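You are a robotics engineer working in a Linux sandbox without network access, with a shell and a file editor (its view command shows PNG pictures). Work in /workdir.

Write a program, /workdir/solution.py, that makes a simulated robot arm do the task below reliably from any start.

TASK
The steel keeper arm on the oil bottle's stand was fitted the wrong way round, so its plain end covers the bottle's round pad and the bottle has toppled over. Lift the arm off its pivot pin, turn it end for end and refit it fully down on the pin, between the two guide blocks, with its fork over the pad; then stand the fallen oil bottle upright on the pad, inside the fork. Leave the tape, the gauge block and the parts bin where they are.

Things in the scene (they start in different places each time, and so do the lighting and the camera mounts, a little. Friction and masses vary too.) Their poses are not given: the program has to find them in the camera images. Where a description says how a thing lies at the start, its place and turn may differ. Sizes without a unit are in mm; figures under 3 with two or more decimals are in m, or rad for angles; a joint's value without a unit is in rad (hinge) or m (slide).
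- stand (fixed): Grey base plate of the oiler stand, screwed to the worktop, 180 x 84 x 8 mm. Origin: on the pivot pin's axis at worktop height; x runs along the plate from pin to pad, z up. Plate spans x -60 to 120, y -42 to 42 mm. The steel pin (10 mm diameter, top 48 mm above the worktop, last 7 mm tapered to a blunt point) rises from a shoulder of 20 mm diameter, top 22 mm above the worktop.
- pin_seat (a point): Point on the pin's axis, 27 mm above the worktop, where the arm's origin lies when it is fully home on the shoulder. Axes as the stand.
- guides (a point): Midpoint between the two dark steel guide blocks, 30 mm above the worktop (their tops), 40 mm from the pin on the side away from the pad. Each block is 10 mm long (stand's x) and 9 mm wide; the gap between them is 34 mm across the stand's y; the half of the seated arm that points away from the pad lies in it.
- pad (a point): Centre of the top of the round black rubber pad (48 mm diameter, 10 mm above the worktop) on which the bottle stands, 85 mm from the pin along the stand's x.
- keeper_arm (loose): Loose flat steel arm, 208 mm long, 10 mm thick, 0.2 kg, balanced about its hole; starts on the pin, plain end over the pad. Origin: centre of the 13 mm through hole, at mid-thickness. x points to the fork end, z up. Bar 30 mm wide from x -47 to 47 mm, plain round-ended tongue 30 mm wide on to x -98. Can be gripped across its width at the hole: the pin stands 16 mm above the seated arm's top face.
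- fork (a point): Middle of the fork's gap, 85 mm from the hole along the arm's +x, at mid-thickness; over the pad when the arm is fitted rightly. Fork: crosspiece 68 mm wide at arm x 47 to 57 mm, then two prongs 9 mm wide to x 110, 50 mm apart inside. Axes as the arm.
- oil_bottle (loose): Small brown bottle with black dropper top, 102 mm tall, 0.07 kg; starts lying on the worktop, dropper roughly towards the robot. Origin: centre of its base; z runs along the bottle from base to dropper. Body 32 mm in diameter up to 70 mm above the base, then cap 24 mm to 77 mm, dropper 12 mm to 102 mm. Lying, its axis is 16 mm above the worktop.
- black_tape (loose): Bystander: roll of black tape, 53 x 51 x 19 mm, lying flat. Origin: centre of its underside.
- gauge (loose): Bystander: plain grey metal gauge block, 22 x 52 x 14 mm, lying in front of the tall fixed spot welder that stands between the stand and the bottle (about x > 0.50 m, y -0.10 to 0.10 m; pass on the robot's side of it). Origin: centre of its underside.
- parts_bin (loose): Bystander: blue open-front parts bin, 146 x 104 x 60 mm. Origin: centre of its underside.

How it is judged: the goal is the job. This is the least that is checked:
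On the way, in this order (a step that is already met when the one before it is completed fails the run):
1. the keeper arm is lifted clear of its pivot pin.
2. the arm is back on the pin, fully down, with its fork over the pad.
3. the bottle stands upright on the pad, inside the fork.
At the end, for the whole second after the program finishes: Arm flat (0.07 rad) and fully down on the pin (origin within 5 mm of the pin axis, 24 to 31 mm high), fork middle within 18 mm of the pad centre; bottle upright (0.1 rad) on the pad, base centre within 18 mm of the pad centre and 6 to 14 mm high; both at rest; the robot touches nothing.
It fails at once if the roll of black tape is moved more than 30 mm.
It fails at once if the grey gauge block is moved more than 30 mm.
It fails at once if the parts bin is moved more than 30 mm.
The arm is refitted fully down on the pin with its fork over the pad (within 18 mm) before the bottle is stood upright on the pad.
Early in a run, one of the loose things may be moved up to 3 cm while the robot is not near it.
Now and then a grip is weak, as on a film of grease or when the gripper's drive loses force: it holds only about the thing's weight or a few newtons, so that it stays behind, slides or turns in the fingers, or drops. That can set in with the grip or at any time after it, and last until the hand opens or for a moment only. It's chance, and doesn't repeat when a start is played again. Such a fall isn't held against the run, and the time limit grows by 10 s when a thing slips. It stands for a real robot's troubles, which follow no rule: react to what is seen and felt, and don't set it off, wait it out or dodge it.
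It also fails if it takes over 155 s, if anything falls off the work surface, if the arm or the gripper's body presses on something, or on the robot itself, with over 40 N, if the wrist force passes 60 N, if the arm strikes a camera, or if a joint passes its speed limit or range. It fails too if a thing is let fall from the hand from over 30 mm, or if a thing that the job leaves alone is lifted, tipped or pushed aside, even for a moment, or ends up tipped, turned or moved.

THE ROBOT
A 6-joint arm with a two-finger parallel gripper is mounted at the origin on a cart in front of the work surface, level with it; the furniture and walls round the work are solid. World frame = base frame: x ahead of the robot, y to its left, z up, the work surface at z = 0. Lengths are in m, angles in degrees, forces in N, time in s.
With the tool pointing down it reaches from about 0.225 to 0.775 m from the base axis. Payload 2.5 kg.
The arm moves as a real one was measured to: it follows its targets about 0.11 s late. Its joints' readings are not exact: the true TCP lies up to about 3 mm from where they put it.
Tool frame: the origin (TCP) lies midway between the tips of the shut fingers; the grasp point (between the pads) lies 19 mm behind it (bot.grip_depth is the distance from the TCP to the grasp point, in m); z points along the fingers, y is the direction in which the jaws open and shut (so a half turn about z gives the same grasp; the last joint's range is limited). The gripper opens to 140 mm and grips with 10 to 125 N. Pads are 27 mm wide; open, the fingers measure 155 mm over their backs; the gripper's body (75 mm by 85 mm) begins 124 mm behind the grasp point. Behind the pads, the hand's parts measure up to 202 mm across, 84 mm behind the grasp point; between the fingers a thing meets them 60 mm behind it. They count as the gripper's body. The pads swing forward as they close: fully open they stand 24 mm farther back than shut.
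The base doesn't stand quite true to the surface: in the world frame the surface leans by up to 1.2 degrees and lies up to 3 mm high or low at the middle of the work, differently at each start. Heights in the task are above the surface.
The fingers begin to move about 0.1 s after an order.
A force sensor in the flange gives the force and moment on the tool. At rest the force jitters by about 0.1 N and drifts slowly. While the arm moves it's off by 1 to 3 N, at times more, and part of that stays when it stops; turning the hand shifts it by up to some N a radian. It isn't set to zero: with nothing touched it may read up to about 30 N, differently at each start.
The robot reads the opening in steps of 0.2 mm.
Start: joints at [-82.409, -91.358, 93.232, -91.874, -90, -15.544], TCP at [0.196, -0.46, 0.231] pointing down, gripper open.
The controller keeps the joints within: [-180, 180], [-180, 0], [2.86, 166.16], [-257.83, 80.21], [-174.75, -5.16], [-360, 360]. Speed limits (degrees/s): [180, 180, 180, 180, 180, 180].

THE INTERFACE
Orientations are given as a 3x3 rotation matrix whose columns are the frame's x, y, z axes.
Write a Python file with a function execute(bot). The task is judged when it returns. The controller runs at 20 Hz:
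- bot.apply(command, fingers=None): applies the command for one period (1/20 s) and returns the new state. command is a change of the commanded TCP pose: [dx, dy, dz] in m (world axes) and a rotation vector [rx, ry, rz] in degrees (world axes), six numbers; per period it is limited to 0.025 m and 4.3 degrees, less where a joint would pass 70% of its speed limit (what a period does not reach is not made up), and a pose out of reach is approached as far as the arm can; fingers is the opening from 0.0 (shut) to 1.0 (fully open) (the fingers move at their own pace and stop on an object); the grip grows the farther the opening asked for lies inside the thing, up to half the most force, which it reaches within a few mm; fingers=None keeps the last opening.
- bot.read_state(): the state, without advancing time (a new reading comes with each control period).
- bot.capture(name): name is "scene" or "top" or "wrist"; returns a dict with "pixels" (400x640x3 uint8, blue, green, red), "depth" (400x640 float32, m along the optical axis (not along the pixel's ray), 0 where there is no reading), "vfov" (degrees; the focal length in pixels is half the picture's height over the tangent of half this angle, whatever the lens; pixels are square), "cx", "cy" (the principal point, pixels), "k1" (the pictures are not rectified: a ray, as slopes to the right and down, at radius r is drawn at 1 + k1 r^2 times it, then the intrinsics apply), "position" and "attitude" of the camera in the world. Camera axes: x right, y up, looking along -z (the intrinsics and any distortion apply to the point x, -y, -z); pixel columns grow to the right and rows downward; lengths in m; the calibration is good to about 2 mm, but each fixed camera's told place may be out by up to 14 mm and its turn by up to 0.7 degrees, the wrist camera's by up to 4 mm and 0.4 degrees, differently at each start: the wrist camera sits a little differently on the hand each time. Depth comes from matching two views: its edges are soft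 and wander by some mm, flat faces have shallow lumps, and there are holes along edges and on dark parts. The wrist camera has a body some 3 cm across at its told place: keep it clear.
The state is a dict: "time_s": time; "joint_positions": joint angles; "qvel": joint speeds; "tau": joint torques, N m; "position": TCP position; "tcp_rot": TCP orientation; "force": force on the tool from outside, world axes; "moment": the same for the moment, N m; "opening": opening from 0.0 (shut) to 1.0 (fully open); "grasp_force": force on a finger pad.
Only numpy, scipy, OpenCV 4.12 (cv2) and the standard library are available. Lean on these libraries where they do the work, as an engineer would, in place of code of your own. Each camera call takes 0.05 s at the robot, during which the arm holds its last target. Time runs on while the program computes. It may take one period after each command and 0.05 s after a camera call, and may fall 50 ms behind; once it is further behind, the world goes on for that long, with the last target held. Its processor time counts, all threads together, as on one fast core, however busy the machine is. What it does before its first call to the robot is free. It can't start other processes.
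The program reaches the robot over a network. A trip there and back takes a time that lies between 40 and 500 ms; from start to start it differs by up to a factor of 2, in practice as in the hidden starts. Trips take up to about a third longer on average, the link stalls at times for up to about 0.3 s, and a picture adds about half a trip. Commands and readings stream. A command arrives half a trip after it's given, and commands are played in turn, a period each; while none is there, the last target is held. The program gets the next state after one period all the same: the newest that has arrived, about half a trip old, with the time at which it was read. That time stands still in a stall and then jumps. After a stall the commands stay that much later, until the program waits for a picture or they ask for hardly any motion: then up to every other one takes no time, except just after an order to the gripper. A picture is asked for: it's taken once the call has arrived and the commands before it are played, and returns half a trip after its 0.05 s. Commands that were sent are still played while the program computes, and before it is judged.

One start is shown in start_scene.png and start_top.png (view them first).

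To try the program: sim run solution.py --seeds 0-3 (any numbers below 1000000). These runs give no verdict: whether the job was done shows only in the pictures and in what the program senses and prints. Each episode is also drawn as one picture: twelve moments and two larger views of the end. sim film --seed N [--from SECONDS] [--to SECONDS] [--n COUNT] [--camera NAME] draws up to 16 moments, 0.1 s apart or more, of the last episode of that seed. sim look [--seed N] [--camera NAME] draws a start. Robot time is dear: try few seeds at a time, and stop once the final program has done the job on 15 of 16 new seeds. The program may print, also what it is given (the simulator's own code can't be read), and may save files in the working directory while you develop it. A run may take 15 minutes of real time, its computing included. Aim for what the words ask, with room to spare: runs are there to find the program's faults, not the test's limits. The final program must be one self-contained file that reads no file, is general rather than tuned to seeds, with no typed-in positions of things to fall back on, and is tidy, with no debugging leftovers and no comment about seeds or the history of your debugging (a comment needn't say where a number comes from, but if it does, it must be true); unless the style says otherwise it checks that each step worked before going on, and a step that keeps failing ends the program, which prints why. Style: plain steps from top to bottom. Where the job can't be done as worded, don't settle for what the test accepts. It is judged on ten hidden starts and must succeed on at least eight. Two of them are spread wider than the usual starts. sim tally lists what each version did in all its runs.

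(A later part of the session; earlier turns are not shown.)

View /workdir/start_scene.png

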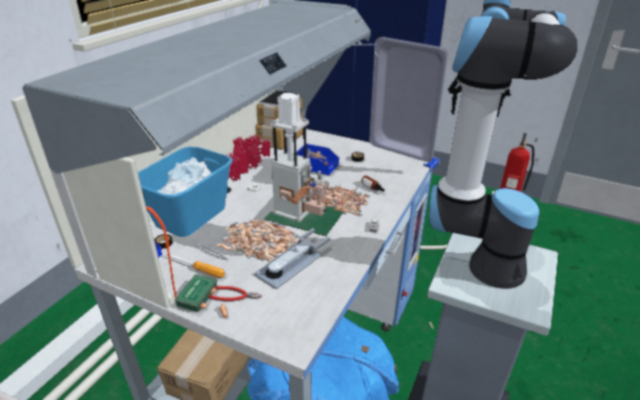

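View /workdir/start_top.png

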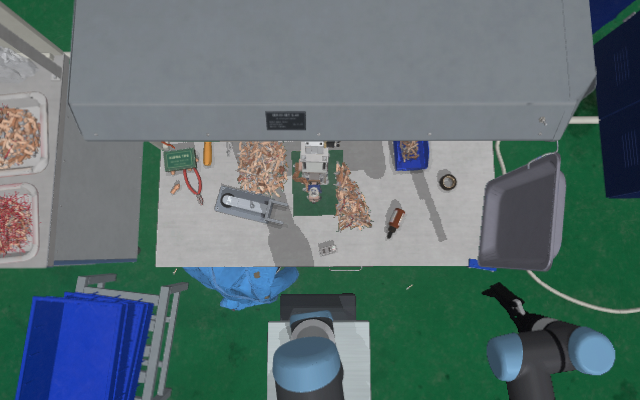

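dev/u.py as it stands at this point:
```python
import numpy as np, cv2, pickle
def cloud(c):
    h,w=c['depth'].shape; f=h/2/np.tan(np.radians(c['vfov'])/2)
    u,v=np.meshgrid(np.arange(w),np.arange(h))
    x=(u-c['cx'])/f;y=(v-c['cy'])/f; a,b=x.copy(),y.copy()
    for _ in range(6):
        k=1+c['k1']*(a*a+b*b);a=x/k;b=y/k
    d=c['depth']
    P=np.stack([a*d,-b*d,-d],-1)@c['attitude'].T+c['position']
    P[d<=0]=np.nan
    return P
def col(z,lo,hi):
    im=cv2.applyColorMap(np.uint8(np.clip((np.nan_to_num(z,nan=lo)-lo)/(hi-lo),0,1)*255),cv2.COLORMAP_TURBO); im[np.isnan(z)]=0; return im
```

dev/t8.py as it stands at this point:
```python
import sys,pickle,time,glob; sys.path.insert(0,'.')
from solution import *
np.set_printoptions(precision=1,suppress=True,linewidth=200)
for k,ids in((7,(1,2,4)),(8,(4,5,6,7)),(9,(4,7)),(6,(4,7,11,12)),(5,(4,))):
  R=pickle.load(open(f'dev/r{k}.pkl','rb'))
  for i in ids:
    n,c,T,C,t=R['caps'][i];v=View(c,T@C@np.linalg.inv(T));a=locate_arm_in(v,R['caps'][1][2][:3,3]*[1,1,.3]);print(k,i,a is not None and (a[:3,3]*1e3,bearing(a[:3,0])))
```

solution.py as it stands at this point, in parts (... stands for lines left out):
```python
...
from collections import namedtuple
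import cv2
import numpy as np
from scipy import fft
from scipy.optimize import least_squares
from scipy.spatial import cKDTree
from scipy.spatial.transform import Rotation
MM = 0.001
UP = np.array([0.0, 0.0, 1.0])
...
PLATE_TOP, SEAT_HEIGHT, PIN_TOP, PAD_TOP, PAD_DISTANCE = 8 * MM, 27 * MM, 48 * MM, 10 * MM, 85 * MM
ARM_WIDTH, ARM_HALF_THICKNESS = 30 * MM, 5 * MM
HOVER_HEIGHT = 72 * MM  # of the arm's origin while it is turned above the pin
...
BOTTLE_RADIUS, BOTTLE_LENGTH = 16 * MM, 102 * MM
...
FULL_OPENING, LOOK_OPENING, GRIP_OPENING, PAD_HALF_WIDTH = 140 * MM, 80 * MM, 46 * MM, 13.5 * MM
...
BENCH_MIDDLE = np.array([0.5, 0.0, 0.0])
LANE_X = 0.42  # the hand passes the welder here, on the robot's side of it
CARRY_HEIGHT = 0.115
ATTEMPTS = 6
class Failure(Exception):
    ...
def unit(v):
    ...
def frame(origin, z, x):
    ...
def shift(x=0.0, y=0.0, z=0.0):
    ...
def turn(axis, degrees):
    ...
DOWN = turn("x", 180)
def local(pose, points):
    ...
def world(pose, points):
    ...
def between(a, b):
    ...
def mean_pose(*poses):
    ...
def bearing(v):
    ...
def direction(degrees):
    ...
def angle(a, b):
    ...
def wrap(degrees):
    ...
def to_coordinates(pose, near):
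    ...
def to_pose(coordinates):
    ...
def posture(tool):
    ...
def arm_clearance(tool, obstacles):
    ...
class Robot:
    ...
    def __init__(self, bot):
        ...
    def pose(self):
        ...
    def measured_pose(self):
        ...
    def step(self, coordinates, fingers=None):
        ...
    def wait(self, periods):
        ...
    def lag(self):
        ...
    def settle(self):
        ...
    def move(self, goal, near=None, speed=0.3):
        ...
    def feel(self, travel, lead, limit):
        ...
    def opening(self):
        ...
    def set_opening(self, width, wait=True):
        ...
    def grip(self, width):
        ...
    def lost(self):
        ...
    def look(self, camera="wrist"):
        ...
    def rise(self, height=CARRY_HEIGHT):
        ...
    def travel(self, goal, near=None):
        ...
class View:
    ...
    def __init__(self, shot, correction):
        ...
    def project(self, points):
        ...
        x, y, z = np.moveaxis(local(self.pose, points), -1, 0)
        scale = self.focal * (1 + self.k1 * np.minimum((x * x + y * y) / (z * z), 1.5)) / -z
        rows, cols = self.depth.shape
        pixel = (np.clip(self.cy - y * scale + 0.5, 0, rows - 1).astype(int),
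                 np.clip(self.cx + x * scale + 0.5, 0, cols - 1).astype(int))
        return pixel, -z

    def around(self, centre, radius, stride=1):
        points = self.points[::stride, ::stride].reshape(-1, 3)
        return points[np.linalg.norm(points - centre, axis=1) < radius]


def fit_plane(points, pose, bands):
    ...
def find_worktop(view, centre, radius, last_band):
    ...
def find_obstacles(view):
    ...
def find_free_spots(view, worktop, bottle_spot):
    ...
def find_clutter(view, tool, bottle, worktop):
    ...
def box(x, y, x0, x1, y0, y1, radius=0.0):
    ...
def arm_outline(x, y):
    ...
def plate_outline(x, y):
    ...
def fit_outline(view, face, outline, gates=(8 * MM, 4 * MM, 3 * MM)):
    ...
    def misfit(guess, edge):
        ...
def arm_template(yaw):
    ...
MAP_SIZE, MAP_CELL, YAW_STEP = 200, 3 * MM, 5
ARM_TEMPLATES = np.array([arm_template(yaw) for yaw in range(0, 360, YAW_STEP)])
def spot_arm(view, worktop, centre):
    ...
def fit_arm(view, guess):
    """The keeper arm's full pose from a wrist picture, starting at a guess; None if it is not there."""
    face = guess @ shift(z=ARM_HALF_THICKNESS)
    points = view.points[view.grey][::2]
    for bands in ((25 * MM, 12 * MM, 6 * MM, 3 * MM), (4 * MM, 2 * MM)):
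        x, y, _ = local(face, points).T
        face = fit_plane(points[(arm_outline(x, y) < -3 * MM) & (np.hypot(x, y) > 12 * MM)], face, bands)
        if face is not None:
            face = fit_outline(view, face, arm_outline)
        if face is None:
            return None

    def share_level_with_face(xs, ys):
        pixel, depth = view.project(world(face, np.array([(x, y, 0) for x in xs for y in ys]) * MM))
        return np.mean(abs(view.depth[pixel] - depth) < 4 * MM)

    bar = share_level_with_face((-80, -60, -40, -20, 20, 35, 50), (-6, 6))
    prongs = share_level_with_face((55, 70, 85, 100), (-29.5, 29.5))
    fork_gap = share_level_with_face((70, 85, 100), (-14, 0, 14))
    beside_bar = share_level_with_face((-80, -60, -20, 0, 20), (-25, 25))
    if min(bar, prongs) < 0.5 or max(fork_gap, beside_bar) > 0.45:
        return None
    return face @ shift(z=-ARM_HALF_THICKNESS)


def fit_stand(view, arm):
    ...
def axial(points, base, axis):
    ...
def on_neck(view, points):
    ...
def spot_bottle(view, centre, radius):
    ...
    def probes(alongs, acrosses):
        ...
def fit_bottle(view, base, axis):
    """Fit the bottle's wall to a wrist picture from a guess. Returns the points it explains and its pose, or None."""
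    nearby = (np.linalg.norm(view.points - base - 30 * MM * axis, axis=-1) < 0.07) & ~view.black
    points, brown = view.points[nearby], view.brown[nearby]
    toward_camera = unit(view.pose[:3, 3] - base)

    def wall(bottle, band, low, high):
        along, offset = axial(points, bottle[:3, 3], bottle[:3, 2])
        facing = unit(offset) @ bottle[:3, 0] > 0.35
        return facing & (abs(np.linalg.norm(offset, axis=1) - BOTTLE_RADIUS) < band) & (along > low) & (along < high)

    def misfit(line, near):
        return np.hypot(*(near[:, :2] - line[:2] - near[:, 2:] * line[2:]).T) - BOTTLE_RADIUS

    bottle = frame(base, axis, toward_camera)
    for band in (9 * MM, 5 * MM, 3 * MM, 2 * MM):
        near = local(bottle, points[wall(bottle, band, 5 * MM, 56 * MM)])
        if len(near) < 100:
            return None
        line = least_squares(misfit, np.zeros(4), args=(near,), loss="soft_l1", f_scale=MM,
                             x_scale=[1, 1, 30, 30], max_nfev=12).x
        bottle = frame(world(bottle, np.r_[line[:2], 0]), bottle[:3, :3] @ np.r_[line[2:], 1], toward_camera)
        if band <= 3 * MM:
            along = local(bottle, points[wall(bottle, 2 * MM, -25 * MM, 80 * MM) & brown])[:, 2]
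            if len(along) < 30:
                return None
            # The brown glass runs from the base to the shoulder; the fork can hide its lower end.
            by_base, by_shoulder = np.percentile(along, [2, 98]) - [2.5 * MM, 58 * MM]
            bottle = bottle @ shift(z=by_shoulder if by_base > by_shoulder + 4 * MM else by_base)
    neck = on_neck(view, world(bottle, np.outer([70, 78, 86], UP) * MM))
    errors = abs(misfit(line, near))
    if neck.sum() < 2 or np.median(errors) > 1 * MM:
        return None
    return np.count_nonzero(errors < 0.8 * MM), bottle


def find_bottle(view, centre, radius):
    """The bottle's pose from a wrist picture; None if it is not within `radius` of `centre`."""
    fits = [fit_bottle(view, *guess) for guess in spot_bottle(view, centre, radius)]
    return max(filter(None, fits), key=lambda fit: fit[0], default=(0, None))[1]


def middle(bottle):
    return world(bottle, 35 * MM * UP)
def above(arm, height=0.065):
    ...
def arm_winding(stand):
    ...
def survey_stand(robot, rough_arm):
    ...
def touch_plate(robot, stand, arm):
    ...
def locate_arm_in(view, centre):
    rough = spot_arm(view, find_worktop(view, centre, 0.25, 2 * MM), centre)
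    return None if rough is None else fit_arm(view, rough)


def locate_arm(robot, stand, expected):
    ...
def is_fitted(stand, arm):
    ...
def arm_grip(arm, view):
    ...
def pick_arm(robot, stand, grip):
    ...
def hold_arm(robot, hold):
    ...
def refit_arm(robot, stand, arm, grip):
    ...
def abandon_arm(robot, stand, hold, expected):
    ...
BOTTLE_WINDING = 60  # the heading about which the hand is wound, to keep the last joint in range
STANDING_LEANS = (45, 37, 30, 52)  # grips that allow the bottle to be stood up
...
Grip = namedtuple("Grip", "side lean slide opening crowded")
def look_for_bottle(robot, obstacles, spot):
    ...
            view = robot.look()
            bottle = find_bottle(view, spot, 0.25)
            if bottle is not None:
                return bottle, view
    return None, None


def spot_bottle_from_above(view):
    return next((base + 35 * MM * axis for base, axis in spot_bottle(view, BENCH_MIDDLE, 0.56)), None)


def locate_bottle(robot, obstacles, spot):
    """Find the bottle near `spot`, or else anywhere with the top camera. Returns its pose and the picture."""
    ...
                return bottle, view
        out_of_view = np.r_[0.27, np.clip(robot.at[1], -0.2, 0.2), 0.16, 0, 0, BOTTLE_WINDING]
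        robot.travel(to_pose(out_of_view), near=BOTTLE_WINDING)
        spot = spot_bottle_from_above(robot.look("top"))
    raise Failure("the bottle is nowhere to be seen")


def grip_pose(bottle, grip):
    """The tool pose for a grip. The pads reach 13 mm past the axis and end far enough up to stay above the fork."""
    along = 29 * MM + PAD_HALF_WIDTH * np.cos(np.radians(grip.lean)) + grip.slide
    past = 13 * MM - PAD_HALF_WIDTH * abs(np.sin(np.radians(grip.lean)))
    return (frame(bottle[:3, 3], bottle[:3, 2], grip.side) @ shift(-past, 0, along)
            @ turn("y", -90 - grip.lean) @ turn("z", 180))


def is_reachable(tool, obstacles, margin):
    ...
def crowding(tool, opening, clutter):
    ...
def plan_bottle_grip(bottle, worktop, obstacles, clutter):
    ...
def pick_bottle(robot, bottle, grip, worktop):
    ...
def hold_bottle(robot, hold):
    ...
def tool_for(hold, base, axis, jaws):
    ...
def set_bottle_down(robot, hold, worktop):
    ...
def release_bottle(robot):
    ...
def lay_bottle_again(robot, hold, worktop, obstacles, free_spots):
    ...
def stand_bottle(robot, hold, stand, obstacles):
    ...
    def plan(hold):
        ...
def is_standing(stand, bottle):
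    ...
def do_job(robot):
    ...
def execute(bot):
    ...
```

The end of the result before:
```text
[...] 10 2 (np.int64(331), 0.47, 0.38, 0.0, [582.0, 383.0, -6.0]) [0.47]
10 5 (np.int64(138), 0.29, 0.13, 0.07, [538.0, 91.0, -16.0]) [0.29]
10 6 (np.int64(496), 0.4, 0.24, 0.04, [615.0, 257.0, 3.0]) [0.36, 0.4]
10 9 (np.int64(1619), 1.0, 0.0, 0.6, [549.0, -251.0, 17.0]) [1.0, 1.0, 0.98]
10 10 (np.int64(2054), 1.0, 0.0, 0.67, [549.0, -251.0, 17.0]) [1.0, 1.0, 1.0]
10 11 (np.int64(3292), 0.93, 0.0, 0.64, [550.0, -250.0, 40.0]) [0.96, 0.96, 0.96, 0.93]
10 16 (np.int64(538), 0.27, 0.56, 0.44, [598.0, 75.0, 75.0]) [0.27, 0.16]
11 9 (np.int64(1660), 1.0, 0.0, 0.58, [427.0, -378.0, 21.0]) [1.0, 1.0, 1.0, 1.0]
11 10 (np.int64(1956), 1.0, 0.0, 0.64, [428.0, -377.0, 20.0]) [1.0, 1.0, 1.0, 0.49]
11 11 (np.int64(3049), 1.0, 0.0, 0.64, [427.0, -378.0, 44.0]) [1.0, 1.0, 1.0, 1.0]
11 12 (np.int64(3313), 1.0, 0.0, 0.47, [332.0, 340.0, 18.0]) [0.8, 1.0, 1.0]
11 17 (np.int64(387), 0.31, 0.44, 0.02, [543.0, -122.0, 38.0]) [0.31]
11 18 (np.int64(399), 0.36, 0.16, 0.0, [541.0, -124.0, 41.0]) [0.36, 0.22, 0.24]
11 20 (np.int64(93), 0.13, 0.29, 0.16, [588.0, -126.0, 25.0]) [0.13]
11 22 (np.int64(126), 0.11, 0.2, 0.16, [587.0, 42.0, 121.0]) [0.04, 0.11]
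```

```bash
cd /workdir; python3 - <<'E'
s=open('solution.py').read()
def rep(a,b):
    global s
    assert s.count(a)==1,(a,s.count(a)); s=s.replace(a,b)
def cut(a,b,new):
    global s
    i=s.index(a);j=s.index(b,i); s=s[:i]+new+s[j:]
cut("    def share_level_with_face","    return face @ shift(z=-ARM",'''    def depth_beyond(xs, ys):
        return view.depth_beyond(world(face, np.array([(x, y, 0) for x in xs for y in ys]) * MM))

    bar = abs(depth_beyond((-80, -60, -40, -20, 20, 35, 50), (-6, 6))) < 4 * MM
    prongs = abs(depth_beyond((55, 70, 85, 100), (-29.5, 29.5))) < 4 * MM
    fork_gap = depth_beyond((70, 85, 100), (-14, 0, 14)) > 5 * MM
    if min(bar.mean(), prongs.mean(), fork_gap.mean()) < 0.5:
        return None
''')
rep('''    def around(self''','''    def depth_beyond(self, points):
        """How far behind each point the surface seen in its direction lies; NaN without a reading."""
        pixel, depth = self.project(points)
        return self.depth[pixel] - depth

    def around(self''')
rep('''    rough = spot_arm(view, find_worktop(view, centre, 0.25, 2 * MM), centre)
    return None if rough is None else fit_arm(view, rough)
''','''    worktop = find_worktop(view, centre, 0.25, 2 * MM)
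    rough = spot_arm(view, worktop, centre)
    arm = None if rough is None else fit_arm(view, rough)
    return arm if arm is not None and local(worktop, arm[:3, 3])[2] > 2 * MM else None
''')
cut("    errors = abs(misfit(line","\n\ndef find_bottle",'''    front = [BOTTLE_RADIUS * direction(around) + along * MM * UP for around in range(-40, 41, 20) for along in range(6, 56, 6)]
    beyond = view.depth_beyond(world(bottle, np.array(front)))
    match = np.mean(abs(beyond) < 2.5 * MM)
    if neck.sum() < 2 or match < 0.62 or np.mean(beyond > 4 * MM) > 0.08:
        return None
    return match, bottle
''')
rep("Returns the points it explains and its pose","Returns how well it matches and its pose")
cut("def spot_bottle_from_above","def grip_pose",'''def spot_bottle_from_above(view, ruled_out=()):
    spots = (base + 35 * MM * axis for base, axis in spot_bottle(view, BENCH_MIDDLE, 0.56))
    return next((spot for spot in spots if all(np.linalg.norm(spot - old) > 0.03 for old in ruled_out)), None)


def locate_bottle(robot, obstacles, spot):
    """Find the bottle near `spot`, or else anywhere with the top camera. Returns its pose and the picture."""
    ruled_out = []
    for retry in range(4):
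        if retry:
            out_of_view = np.r_[0.27, np.clip(robot.at[1], -0.2, 0.2), 0.16, 0, 0, BOTTLE_WINDING]
            robot.travel(to_pose(out_of_view), near=BOTTLE_WINDING)
            spot = spot_bottle_from_above(robot.look("top"), ruled_out)
        if spot is not None:
            bottle, view = look_for_bottle(robot, obstacles, spot)
            if bottle is not None:
                return bottle, view
            ruled_out.append(spot)
    raise Failure("the bottle is nowhere to be seen")


''')
open('solution.py','w').write(s)
E
python3 dev/t8.py
cat > dev/t10.py <<'E'
import sys,pickle,time,glob; sys.path.insert(0,'.');sys.path.insert(0,'dev')
from solution import *
from u import col
ims=[np.zeros((600,600,3),np.uint8) for _ in range(3)]
for k in (0,2,3,4,5,6,9,10,11):
  R=pickle.load(open(f'dev/r{k}.pkl','rb'));pin=R['caps'][3][2][:3,3];o=[]
  for i,(n,c,T,C,t) in enumerate(R['caps']):
    if n!='wrist':continue
    v=View(c,T@C@np.linalg.inv(T));g=cv2.dilate(v.depth,np.ones((3,3)))-cv2.erode(v.depth,np.ones((3,3)))
    P=v.points[(g<.008)&~cv2.dilate(np.uint8(v.black),np.ones((9,9))).astype(bool)];P=P[(abs(P[:,1])<.12)&(P[:,0]>.47)&(P[:,0]<.75)]
    if i in(1,2):
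      Q=P[(P[:,2]>.058)&(P[:,2]<.09)]; o.append((len(Q),np.sort(np.linalg.norm(Q[:,:2]-pin[:2],axis=1))[5].round(3) if len(Q)>6 else None))
    for im,(a,b) in zip(ims,((.015,.058),(.058,.085),(.085,.35))):
      Q=P[(P[:,2]>a)&(P[:,2]<b)];im[((.75-Q[:,0])*2000).astype(int),((.15-Q[:,1])*2000).astype(int)]=col(Q[:,2:3],a,b)[:,0] if len(Q) else 0
  print(k,pin.round(3),o)
for im in ims:
  for j in range(0,600,100): cv2.line(im,(j,0),(j,600),(90,90,90));cv2.line(im,(0,j),(600,j),(90,90,90));cv2.putText(im,f'{.15-j/2000:.2f}',(j,595),0,.5,(255,255,255));cv2.putText(im,f'{.75-j/2000:.2f}',(0,j),0,.5,(255,255,255))
cv2.imwrite('dev/a.png',np.hstack(ims))
E
python3 dev/t10.py
```

View /workdir/dev/a.png

```text
7 1 (array([415.4, 166.4,  29.5]), np.float64(-70.64976132931821))
7 2 (array([413.1, 163.2,  29.6]), np.float64(-70.56844317048298))
7 4 False
8 4 False
8 5 False
8 6 False
8 7 False
9 4 (array([392.9, 229.3,  28.6]), np.float64(119.55568110098031))
9 7 (array([422.3, 219. ,  31.9]), np.float64(73.28964450205436))
6 4 (array([492. , 171.3,  29.4]), np.float64(161.86487248490215))
6 7 (array([492. , 171. ,  29.4]), np.float64(76.33934338004482))
6 11 (array([490.8, 169.7,  30.4]), np.float64(76.45910421824587))
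6 12 (array([490.5, 169.3,  28.8]), np.float64(76.2090064747039))
5 4 (array([445.3, 181.3,  32.6]), np.float64(163.36663721371903))
0 [0.496 0.194 0.064] [(1537, np.float64(0.159)), (3272, np.float64(0.168))]
2 [0.474 0.219 0.061] [(1193, np.float64(0.19)), (2206, np.float64(0.184))]
3 [0.518 0.217 0.062] [(1646, np.float64(0.16)), (1016, np.float64(0.173))]
4 [0.478 0.151 0.06 ] [(0, None), (0, None)]
5 [0.446 0.182 0.063] [(641, np.float64(0.198)), (2489, np.float64(0.174))]
6 [0.492 0.171 0.061] [(1528, np.float64(0.148)), (1582, np.float64(0.151))]
9 [0.423 0.219 0.063] [(686, np.float64(0.237)), (16, np.float64(0.237))]
10 [0.421 0.247 0.059] [(0, None), (0, None)]
11 [0.415 0.165 0.059] [(0, None), (0, None)]
/workdir/dev/t10.py:9: RuntimeWarning: overflow encountered in subtract
  v=View(c,T@C@np.linalg.inv(T));g=cv2.dilate(v.depth,np.ones((3,3)))-cv2.erode(v.depth,np.ones((3,3)))
```

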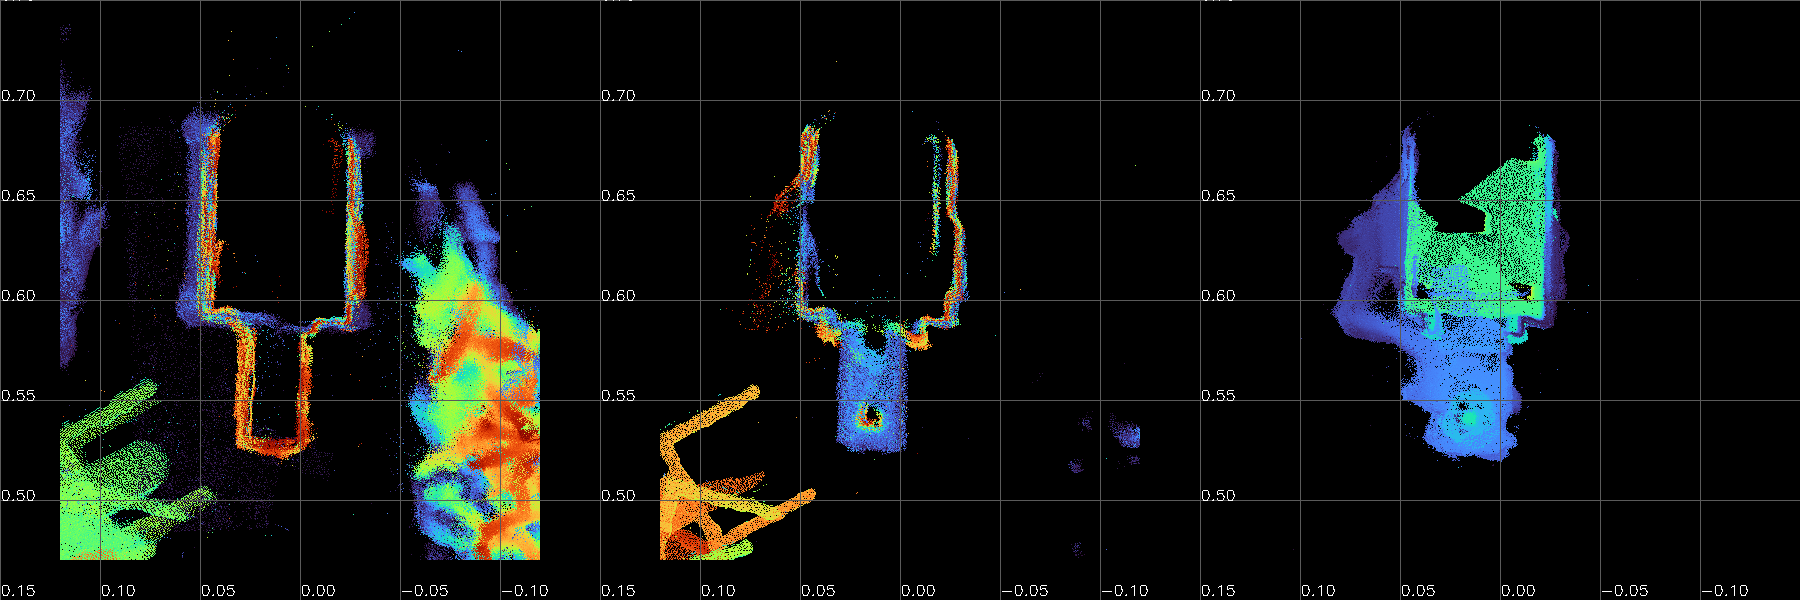

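```bash
cd /workdir; sed -n '/^# ---.*steps: the keeper/,$p' solution.py; awk 'length>120{print FILENAME": "FNR}' solution.py; wc -l solution.py
```

```text
# ---------------------------------------------------------------- steps: the keeper arm

def above(arm, height=0.065):
    """An upright tool pose over the arm's hole, with the camera on the fork's side."""
    return frame(arm[:3, 3] + height * UP, -UP, arm[:3, 0])


def arm_winding(stand):
    """The heading about which the hand is wound, so that turning the fork to the pad keeps the last joint in range."""
    return bearing(stand[:3, 0]) + 30


def survey_stand(robot, rough_arm):
    """Measure the stand from two opposite sides; the difference between the two corrects the wrist camera's mount."""
    over_hole = above(rough_arm)
    pad_side = bearing(-rough_arm[:3, 0])
    arms, stands = [], []
    robot.travel(over_hole @ turn("z", 180), near=pad_side)
    for heading, tool in ((pad_side, over_hole @ turn("z", 180)), (pad_side + 180, over_hole)):
        robot.move(tool, near=heading)
        for _ in range(3):
            view = robot.look()
            arm = locate_arm_in(view, rough_arm[:3, 3])
            stand = None if arm is None else fit_stand(view, arm)
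            if stand is not None:
                break
        else:
            raise Failure("the stand and its arm could not be measured")
        arms.append(arm)
        stands.append(stand)
    arm, stand = mean_pose(*arms), mean_pose(*stands)
    seen = [frame((a[:3, 3] + world(s, SEAT_HEIGHT * UP)) / 2, s[:3, 2], stand[:3, 0]) for a, s in zip(arms, stands)]
    robot.camera_correction = between(over_hole, mean_pose(*seen)) @ between(seen[1], over_hole)
    return stand, arm


def touch_plate(robot, stand, arm):
    """Touch the plate on both sides of the arm to correct the camera's heights; returns the height error."""
    on_plate = frame(world(stand, PLATE_TOP * UP), -stand[:3, 2], arm[:3, 0])
    robot.set_opening(GRIP_OPENING, wait=False)
    robot.move(on_plate @ shift(z=-0.04))
    robot.move(on_plate @ shift(z=-5 * MM), speed=0.1)
    if robot.feel(-13 * MM * stand[:3, 2], lead=1.4 * MM, limit=4) is None:
        raise Failure("the fingertips did not meet the stand's plate")
    error = between(on_plate, robot.pose)[2, 3] - 1 * MM  # the part-open fingers end short of the TCP
    robot.camera_correction = shift(z=error) @ robot.camera_correction
    return shift(*(-error * stand[:3, 2]))


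def locate_arm_in(view, centre):
    worktop = find_worktop(view, centre, 0.25, 2 * MM)
    rough = spot_arm(view, worktop, centre)
    arm = None if rough is None else fit_arm(view, rough)
    return arm if arm is not None and local(worktop, arm[:3, 3])[2] > 2 * MM else None


def locate_arm(robot, stand, expected):
    """Look for the released arm where it should be, then more widely. Returns its pose and the picture."""
    robot.move(shift(z=max(0.0, expected[2, 3] + 0.065 - robot.at[2])) @ robot.pose, speed=0.15)
    robot.set_opening(LOOK_OPENING)
    view = robot.look()
    arm = fit_arm(view, expected)
    if arm is None:
        arm = locate_arm_in(view, expected[:3, 3])
    for yaw in (0, 90, 180):
        if arm is not None:
            break
        robot.move(above(stand @ turn("z", yaw), 0.15), near=arm_winding(stand))
        view = robot.look()
        arm = locate_arm_in(view, stand[:3, 3])
    if arm is None:
        raise Failure("the keeper arm is nowhere to be seen")
    return arm, view


def is_fitted(stand, arm):
    arm = between(stand @ shift(z=SEAT_HEIGHT), arm)
    return (np.hypot(*arm[:2, 3]) < 3.5 * MM and abs(arm[2, 3]) < 2.5 * MM
            and angle(arm[:3, 2], UP) < 2.5 and abs(bearing(arm[:3, 0])) < 6)


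def arm_grip(arm, view):
    """A tool pose across the bar: at the hole if the fingertips have room there, and as deep as they have room for."""
    x, y, z = local(arm, view.around(arm[:3, 3], 0.07)).T
    options = []
    for along in np.array([0, 12, -12, 24]) * MM:
        under = [z[(abs(x - along) < 15 * MM) & (abs(y - side) < 6 * MM)] for side in (-27 * MM, 27 * MM)]
        floor = max(np.percentile(heights, 97) if len(heights) else -np.inf for heights in under)
        options.append((max(floor + 2.5 * MM, -14 * MM), along))
    tips, along = next((o for o in options if o[0] < -1 * MM), min(options))
    return arm @ shift(along, 0, min(tips, 1 * MM)) @ DOWN


def pick_arm(robot, stand, grip):
    """Grip the arm and lift it clear of the pin; says whether the fingers closed on it."""
    robot.set_opening(GRIP_OPENING, wait=False)
    if np.linalg.norm(between(grip, robot.pose)[:2, 3]) > 4 * MM or angle(grip[:3, 0], robot.pose[:3, 0]) > 4:
        robot.move(shift(z=0.065) @ grip, near=arm_winding(stand))
        robot.move(grip @ shift(z=-8 * MM), speed=0.06)
        robot.feel(8 * MM * grip[:3, 2], lead=2 * MM, limit=6)
    else:
        robot.move(grip, speed=0.1)
    return robot.grip(ARM_WIDTH)


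def hold_arm(robot, hold):
    """Measure the arm's pose in the hand; None if it is no longer held well enough to be fitted."""
    if robot.lost():
        return None
    arm = fit_arm(robot.look(), robot.pose @ hold)
    if arm is None or robot.lost():
        return None
    hold = between(robot.pose, arm)
    gripped = local(arm, robot.pose[:3, 3])
    return hold if gripped[2] < 3 * MM and abs(gripped[1]) < 4 * MM and angle(hold[:3, 2], -UP) < 25 else None


def refit_arm(robot, stand, arm, grip):
    """One try at lifting, turning and seating the arm. Returns where it is expected to be afterwards."""
    up = stand[:3, 2]
    if not pick_arm(robot, stand, grip):
        print("The fingers did not close on the keeper arm.")
        return arm
    hold = between(robot.pose, arm)
    lift = max(HOVER_HEIGHT - local(stand, arm[:3, 3])[2], 25 * MM)
    robot.move(shift(*(lift * up)) @ robot.pose, speed=0.06)
    measured = hold_arm(robot, hold)
    if measured is None:
        return abandon_arm(robot, stand, hold, arm)
    hold = measured

    over_pin, seat = stand @ shift(z=HOVER_HEIGHT), stand @ shift(z=SEAT_HEIGHT)
    robot.move(frame(over_pin[:3, 3], up, arm[:3, 0]) @ np.linalg.inv(hold), speed=0.1)
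    robot.move(over_pin @ np.linalg.inv(hold), near=arm_winding(stand))

    nudge, start = np.zeros(3), PIN_TOP + ARM_HALF_THICKNESS + 2 * MM
    for _ in range(3):
        measured = hold_arm(robot, hold)
        if measured is None:
            break
        hold = measured
        robot.move(shift(*nudge) @ over_pin @ np.linalg.inv(hold))
        robot.move(shift(*((start - HOVER_HEIGHT) * up)) @ robot.pose, speed=0.04)
        force = robot.feel((SEAT_HEIGHT - start) * up, lead=2.2 * MM, limit=10)
        if force is None:
            return seat
        measured = hold_arm(robot, hold)
        if measured is None or is_fitted(stand, robot.pose @ measured):
            return seat
        print("The keeper arm met something on the way down; lining it up again.")
        hold, sideways = measured, force - (force @ up) * up
        if np.linalg.norm(sideways) > 4:
            nudge += 1 * MM * unit(sideways)
        robot.move(shift(*((HOVER_HEIGHT - local(stand, (robot.pose @ hold)[:3, 3])[2]) * up)) @ robot.pose, speed=0.05)
    return abandon_arm(robot, stand, hold, seat)


def abandon_arm(robot, stand, hold, expected):
    """If anything is still between the fingers, lower it until it rests, so that it can be let go."""
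    print("The keeper arm is not held as it should be; it will be taken up again.")
    if not robot.lost():
        height = local(stand, robot.at[:3])[2]
        robot.feel(-max(height - SEAT_HEIGHT, 1 * MM) * stand[:3, 2], lead=2.2 * MM, limit=6)
    return frame(expected[:3, 3], stand[:3, 2], (robot.pose @ hold)[:3, 0])


# ---------------------------------------------------------------- steps: the bottle

BOTTLE_WINDING = 60  # the heading about which the hand is wound, to keep the last joint in range
STANDING_LEANS = (45, 37, 30, 52)  # grips that allow the bottle to be stood up

# The hand comes from `side`, leaning towards the dropper by `lean`, moved along the bottle by `slide`.
Grip = namedtuple("Grip", "side lean slide opening crowded")


def look_for_bottle(robot, obstacles, spot):
    """Look at a spot on the bench from above and, if need be, at a slant, from poses clear of the fixtures."""
    spot = np.r_[spot[:2], 0.0]
    robot.set_opening(LOOK_OPENING, wait=False)
    for stances in (((20, 0.06), (10, 0.03), (0, 0.0)), ((35, 0.12), (0, 0.2))):
        poses = [shift(*spot) @ turn("z", yaw) @ shift(x=-back, z=0.125) @ turn("y", -lean) @ DOWN
                 for lean, back in stances for yaw in (bearing(spot) / 2, 0, -40, 40)]
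        tool = next((pose for pose in poses if arm_clearance(pose, obstacles) > 0.03), None)
        if tool is not None:
            robot.travel(tool, near=BOTTLE_WINDING)
            view = robot.look()
            bottle = find_bottle(view, spot, 0.25)
            if bottle is not None:
                return bottle, view
    return None, None


def spot_bottle_from_above(view, ruled_out=()):
    spots = (base + 35 * MM * axis for base, axis in spot_bottle(view, BENCH_MIDDLE, 0.56))
    return next((spot for spot in spots if all(np.linalg.norm(spot - old) > 0.03 for old in ruled_out)), None)


def locate_bottle(robot, obstacles, spot):
    """Find the bottle near `spot`, or else anywhere with the top camera. Returns its pose and the picture."""
    ruled_out = []
    for retry in range(4):
        if retry:
            out_of_view = np.r_[0.27, np.clip(robot.at[1], -0.2, 0.2), 0.16, 0, 0, BOTTLE_WINDING]
            robot.travel(to_pose(out_of_view), near=BOTTLE_WINDING)
            spot = spot_bottle_from_above(robot.look("top"), ruled_out)
        if spot is not None:
            bottle, view = look_for_bottle(robot, obstacles, spot)
            if bottle is not None:
                return bottle, view
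            ruled_out.append(spot)
    raise Failure("the bottle is nowhere to be seen")


def grip_pose(bottle, grip):
    """The tool pose for a grip. The pads reach 13 mm past the axis and end far enough up to stay above the fork."""
    along = 29 * MM + PAD_HALF_WIDTH * np.cos(np.radians(grip.lean)) + grip.slide
    past = 13 * MM - PAD_HALF_WIDTH * abs(np.sin(np.radians(grip.lean)))
    return (frame(bottle[:3, 3], bottle[:3, 2], grip.side) @ shift(-past, 0, along)
            @ turn("y", -90 - grip.lean) @ turn("z", 180))


def is_reachable(tool, obstacles, margin):
    """Whether the arm is clear of the fixtures at a grip, on the way in to it and on the way up from it."""
    path = (tool, tool @ shift(z=-0.06), shift(z=CARRY_HEIGHT - tool[2, 3]) @ tool)
    return all(arm_clearance(pose, obstacles) > margin for pose in path)


def crowding(tool, opening, clutter):
    """How many clutter points lie where the open fingers and their links would go."""
    x, y, z = local(tool, clutter).T
    half_width = opening / 2 + np.where(z > -0.035, 11 * MM, 40 * MM)
    return np.count_nonzero((abs(x) < PAD_HALF_WIDTH + 4 * MM) & (abs(y) < half_width) & (z < 2 * MM))


def plan_bottle_grip(bottle, worktop, obstacles, clutter):
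    """The first reachable grip with room for the fingers, or else the least crowded one."""
    up = worktop[:3, 2]
    if angle(bottle[:3, 2], up) < 40:
        ways = [(-direction(bearing(bottle[:3, 3]) + yaw), 45, 0.0) for yaw in (0, -30, 30, -60, 60, -90, 90)]
    else:
        ways = [(up, lean, 0.0) for lean in STANDING_LEANS]
        ways += [(up, lean, slide * MM) for slide in (0, 15, -15, -30) for lean in (0, 15, -20, -35)]
    crowded = []
    for margin in (0.035, 0.015):
        for way in ways:
            tool = grip_pose(bottle, Grip(*way, None, None))
            if is_reachable(tool, obstacles, margin):
                for opening in (GRIP_OPENING, 39 * MM):
                    count = crowding(tool, opening, clutter)
                    if count < 10:
                        return Grip(*way, opening, False)
                    crowded.append((count, Grip(*way, opening, True)))
    if not crowded:
        raise Failure("the bottle lies out of safe reach")
    return min(crowded, key=lambda option: option[0])[1]


def pick_bottle(robot, bottle, grip, worktop):
    """Grip the bottle after a last look from close by, and lift it. Returns its pose in the hand, or None."""
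    ready = grip_pose(bottle, grip) @ shift(z=-0.06)
    if not np.allclose(ready, robot.pose, atol=0.1) or np.linalg.norm(ready[:3, 3] - robot.at[:3]) > 0.04:
        robot.travel(shift(z=max(0.0, CARRY_HEIGHT - ready[2, 3])) @ ready, near=BOTTLE_WINDING)
    robot.move(ready)
    bottle = find_bottle(robot.look(), middle(bottle), 0.06)
    if bottle is None:
        return None
    tool = grip_pose(bottle, grip)
    if angle(tool[:3, 0], ready[:3, 0]) > 15:
        return None
    creep = 30 * MM if grip.crowded else 4 * MM
    robot.set_opening(grip.opening, wait=False)
    robot.move(tool @ shift(z=-0.05))
    robot.move(tool @ shift(z=-creep), speed=0.06)
    robot.feel(creep * tool[:3, 2], lead=2.2 * MM, limit=6)
    if not robot.grip(2 * BOTTLE_RADIUS):
        return None
    hold = between(robot.pose, bottle)
    robot.move(shift(z=0.025) @ robot.pose, speed=0.08)
    measured = hold_bottle(robot, hold)
    if measured is None:
        set_bottle_down(robot, hold, worktop)
    return measured


def hold_bottle(robot, hold):
    """Measure the bottle's pose in the hand; None if it is no longer held."""
    if robot.lost():
        return None
    bottle = find_bottle(robot.look(), middle(robot.pose @ hold), 0.07)
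    if bottle is None or robot.lost():
        return None
    hold = between(robot.pose, bottle)
    along, offset = axial(np.zeros(3), hold[:3, 3], hold[:3, 2])
    between_pads = abs(offset[1]) < 5 * MM and np.linalg.norm(offset) < 20 * MM
    return hold if between_pads and 0 < along < 0.075 else None


def tool_for(hold, base, axis, jaws):
    """The tool pose that brings the held bottle's base and axis here, with the jaws opening along `jaws`."""
    return frame(base, axis, jaws) @ np.linalg.inv(frame(hold[:3, 3], hold[:3, 2], [0, 1, 0]))


def set_bottle_down(robot, hold, worktop):
    """Lower whatever is still held until it rests on something."""
    if not robot.lost():
        ends = world(robot.pose @ hold, np.outer([0, BOTTLE_LENGTH], UP))
        height = min(local(worktop, np.vstack([ends, robot.at[:3]]))[:, 2])
        robot.feel(-(height + 5 * MM) * worktop[:3, 2], lead=4 * MM, limit=4)


def release_bottle(robot):
    robot.set_opening(GRIP_OPENING + 6 * MM)
    robot.move(robot.pose @ shift(z=-0.06), speed=0.1)


def lay_bottle_again(robot, hold, worktop, obstacles, free_spots):
    """Lay the bottle on the nearest free spot, turned so that it can be gripped for standing up."""
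    up = worktop[:3, 2]
    standing_grip = Grip(up, STANDING_LEANS[0], 0.0, GRIP_OPENING, False)
    for spot in sorted(free_spots, key=lambda spot: np.linalg.norm(spot - robot.at[:2])):
        rest = world(worktop, local(worktop, np.r_[spot, 0]) * [1, 1, 0] + BOTTLE_RADIUS * UP)
        for yaw in (0, 30, -30, 60, -60):
            axis = frame(rest, up, -direction(yaw))[:3, 0]
            bottle = frame(rest - 45 * MM * axis, axis, up)
            tool = tool_for(hold, bottle[:3, 3], axis, np.cross(up, axis))
            if is_reachable(tool, obstacles, 0.03) and is_reachable(grip_pose(bottle, standing_grip), obstacles, 0.04):
                robot.travel(shift(z=CARRY_HEIGHT - tool[2, 3]) @ tool, near=BOTTLE_WINDING)
                robot.move(shift(z=8 * MM) @ tool, speed=0.1)
                robot.feel(-13 * MM * up, lead=2.5 * MM, limit=4)
                return
    set_bottle_down(robot, hold, worktop)


def stand_bottle(robot, hold, stand, obstacles):
    """Carry the held bottle to the pad, turning it upright on the way, and lower it until it stands."""
    up, pad = stand[:3, 2], world(stand, np.array([PAD_DISTANCE, 0, PAD_TOP]))
    hover = 0.05

    def plan(hold):
        for yaw in (0, -20, 20, -40, 40, -60, -80):
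            tool = tool_for(hold, pad, up, direction(bearing(pad) + yaw + 90))
            tips = local(stand, world(tool, np.outer([-1, 1], [PAD_HALF_WIDTH, 0, 0])))[:, 2].min()
            above_fork = tips > SEAT_HEIGHT + ARM_HALF_THICKNESS
            if above_fork and angle(tool[:3, 2], -up) < 70 and is_reachable(tool, obstacles, 0.03):
                return tool

    tool = plan(hold)
    if tool is not None:
        robot.travel(shift(z=CARRY_HEIGHT - tool[2, 3]) @ tool, near=BOTTLE_WINDING + 120)
        robot.move(shift(*(hover * up)) @ tool, speed=0.1)
        measured = hold_bottle(robot, hold)
        hold, tool = (hold, None) if measured is None else (measured, plan(measured))
    if tool is None:
        print("The bottle is not held as it should be; it will be taken up again.")
        set_bottle_down(robot, hold, stand)
        return
    robot.move(shift(*(hover * up)) @ tool, speed=0.1)
    robot.move(shift(*(7 * MM * up)) @ tool, speed=0.05)
    robot.feel(-13 * MM * up, lead=3.5 * MM, limit=4)


def is_standing(stand, bottle):
    bottle = between(stand @ shift(PAD_DISTANCE, 0, PAD_TOP), bottle)
    return np.hypot(*bottle[:2, 3]) < 13 * MM and abs(bottle[2, 3]) < 8 * MM and angle(bottle[:3, 2], UP) < 8


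# ---------------------------------------------------------------- the job

def do_job(robot):
    # 1. Get an overview from the top camera.
    overview = robot.look("top")
    worktop = find_worktop(overview, BENCH_MIDDLE, 0.45, 4 * MM)
    rough_arm = spot_arm(overview, worktop, BENCH_MIDDLE + [0, 0.2, 0])  # searches the half left of the welder
    if rough_arm is None:
        raise Failure("the keeper arm was not found from above")
    spot = spot_bottle_from_above(overview)
    obstacles, free_spots = find_obstacles(overview), find_free_spots(overview, worktop, spot)

    # 2. Measure the stand closely, by sight and by touch.
    robot.set_opening(LOOK_OPENING, wait=False)
    stand, arm = survey_stand(robot, rough_arm)
    height_correction = touch_plate(robot, stand, arm)
    stand, arm = height_correction @ stand, height_correction @ arm

    # 3. Lift the arm off the pin, turn it and refit it, until it is seen to be home.
    grip = arm @ shift(z=-14 * MM) @ DOWN
    for _ in range(ATTEMPTS):
        expected = refit_arm(robot, stand, arm, grip)
        robot.set_opening(GRIP_OPENING)
        arm, view = locate_arm(robot, stand, expected)
        if is_fitted(stand, arm):
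            break
        grip = arm_grip(arm, view)
    else:
        raise Failure("the keeper arm would not go home on its pin")
    print("The keeper arm is home, with its fork over the pad.")

    # 4. Stand the bottle on the pad, until it is seen to stand there.
    bottle, view = locate_bottle(robot, obstacles, spot)
    for _ in range(ATTEMPTS):
        worktop = find_worktop(view, middle(bottle), 0.2, 2 * MM)
        grip = plan_bottle_grip(bottle, worktop, obstacles, find_clutter(view, robot.pose, bottle, worktop))
        hold = pick_bottle(robot, bottle, grip, worktop)
        if hold is None:
            print("The bottle did not come up in the hand.")
        elif grip.lean in STANDING_LEANS:
            stand_bottle(robot, hold, stand, obstacles)
        else:
            lay_bottle_again(robot, hold, worktop, obstacles, free_spots)
        spot = robot.state["position"]
        release_bottle(robot)
        view = robot.look()
        bottle = find_bottle(view, spot, 0.15)
        if bottle is None:
            bottle, view = locate_bottle(robot, obstacles, spot)
        if is_standing(stand, bottle):
            break
    else:
        raise Failure("the bottle would not stand on the pad")
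    print("The bottle stands on the pad, inside the fork.")


def execute(bot):
    robot = Robot(bot)
    try:
        do_job(robot)
    except Failure as reason:
        print(f"Stopped: {reason}.")
    robot.settle()
solution.py: 576
1022 solution.py
```

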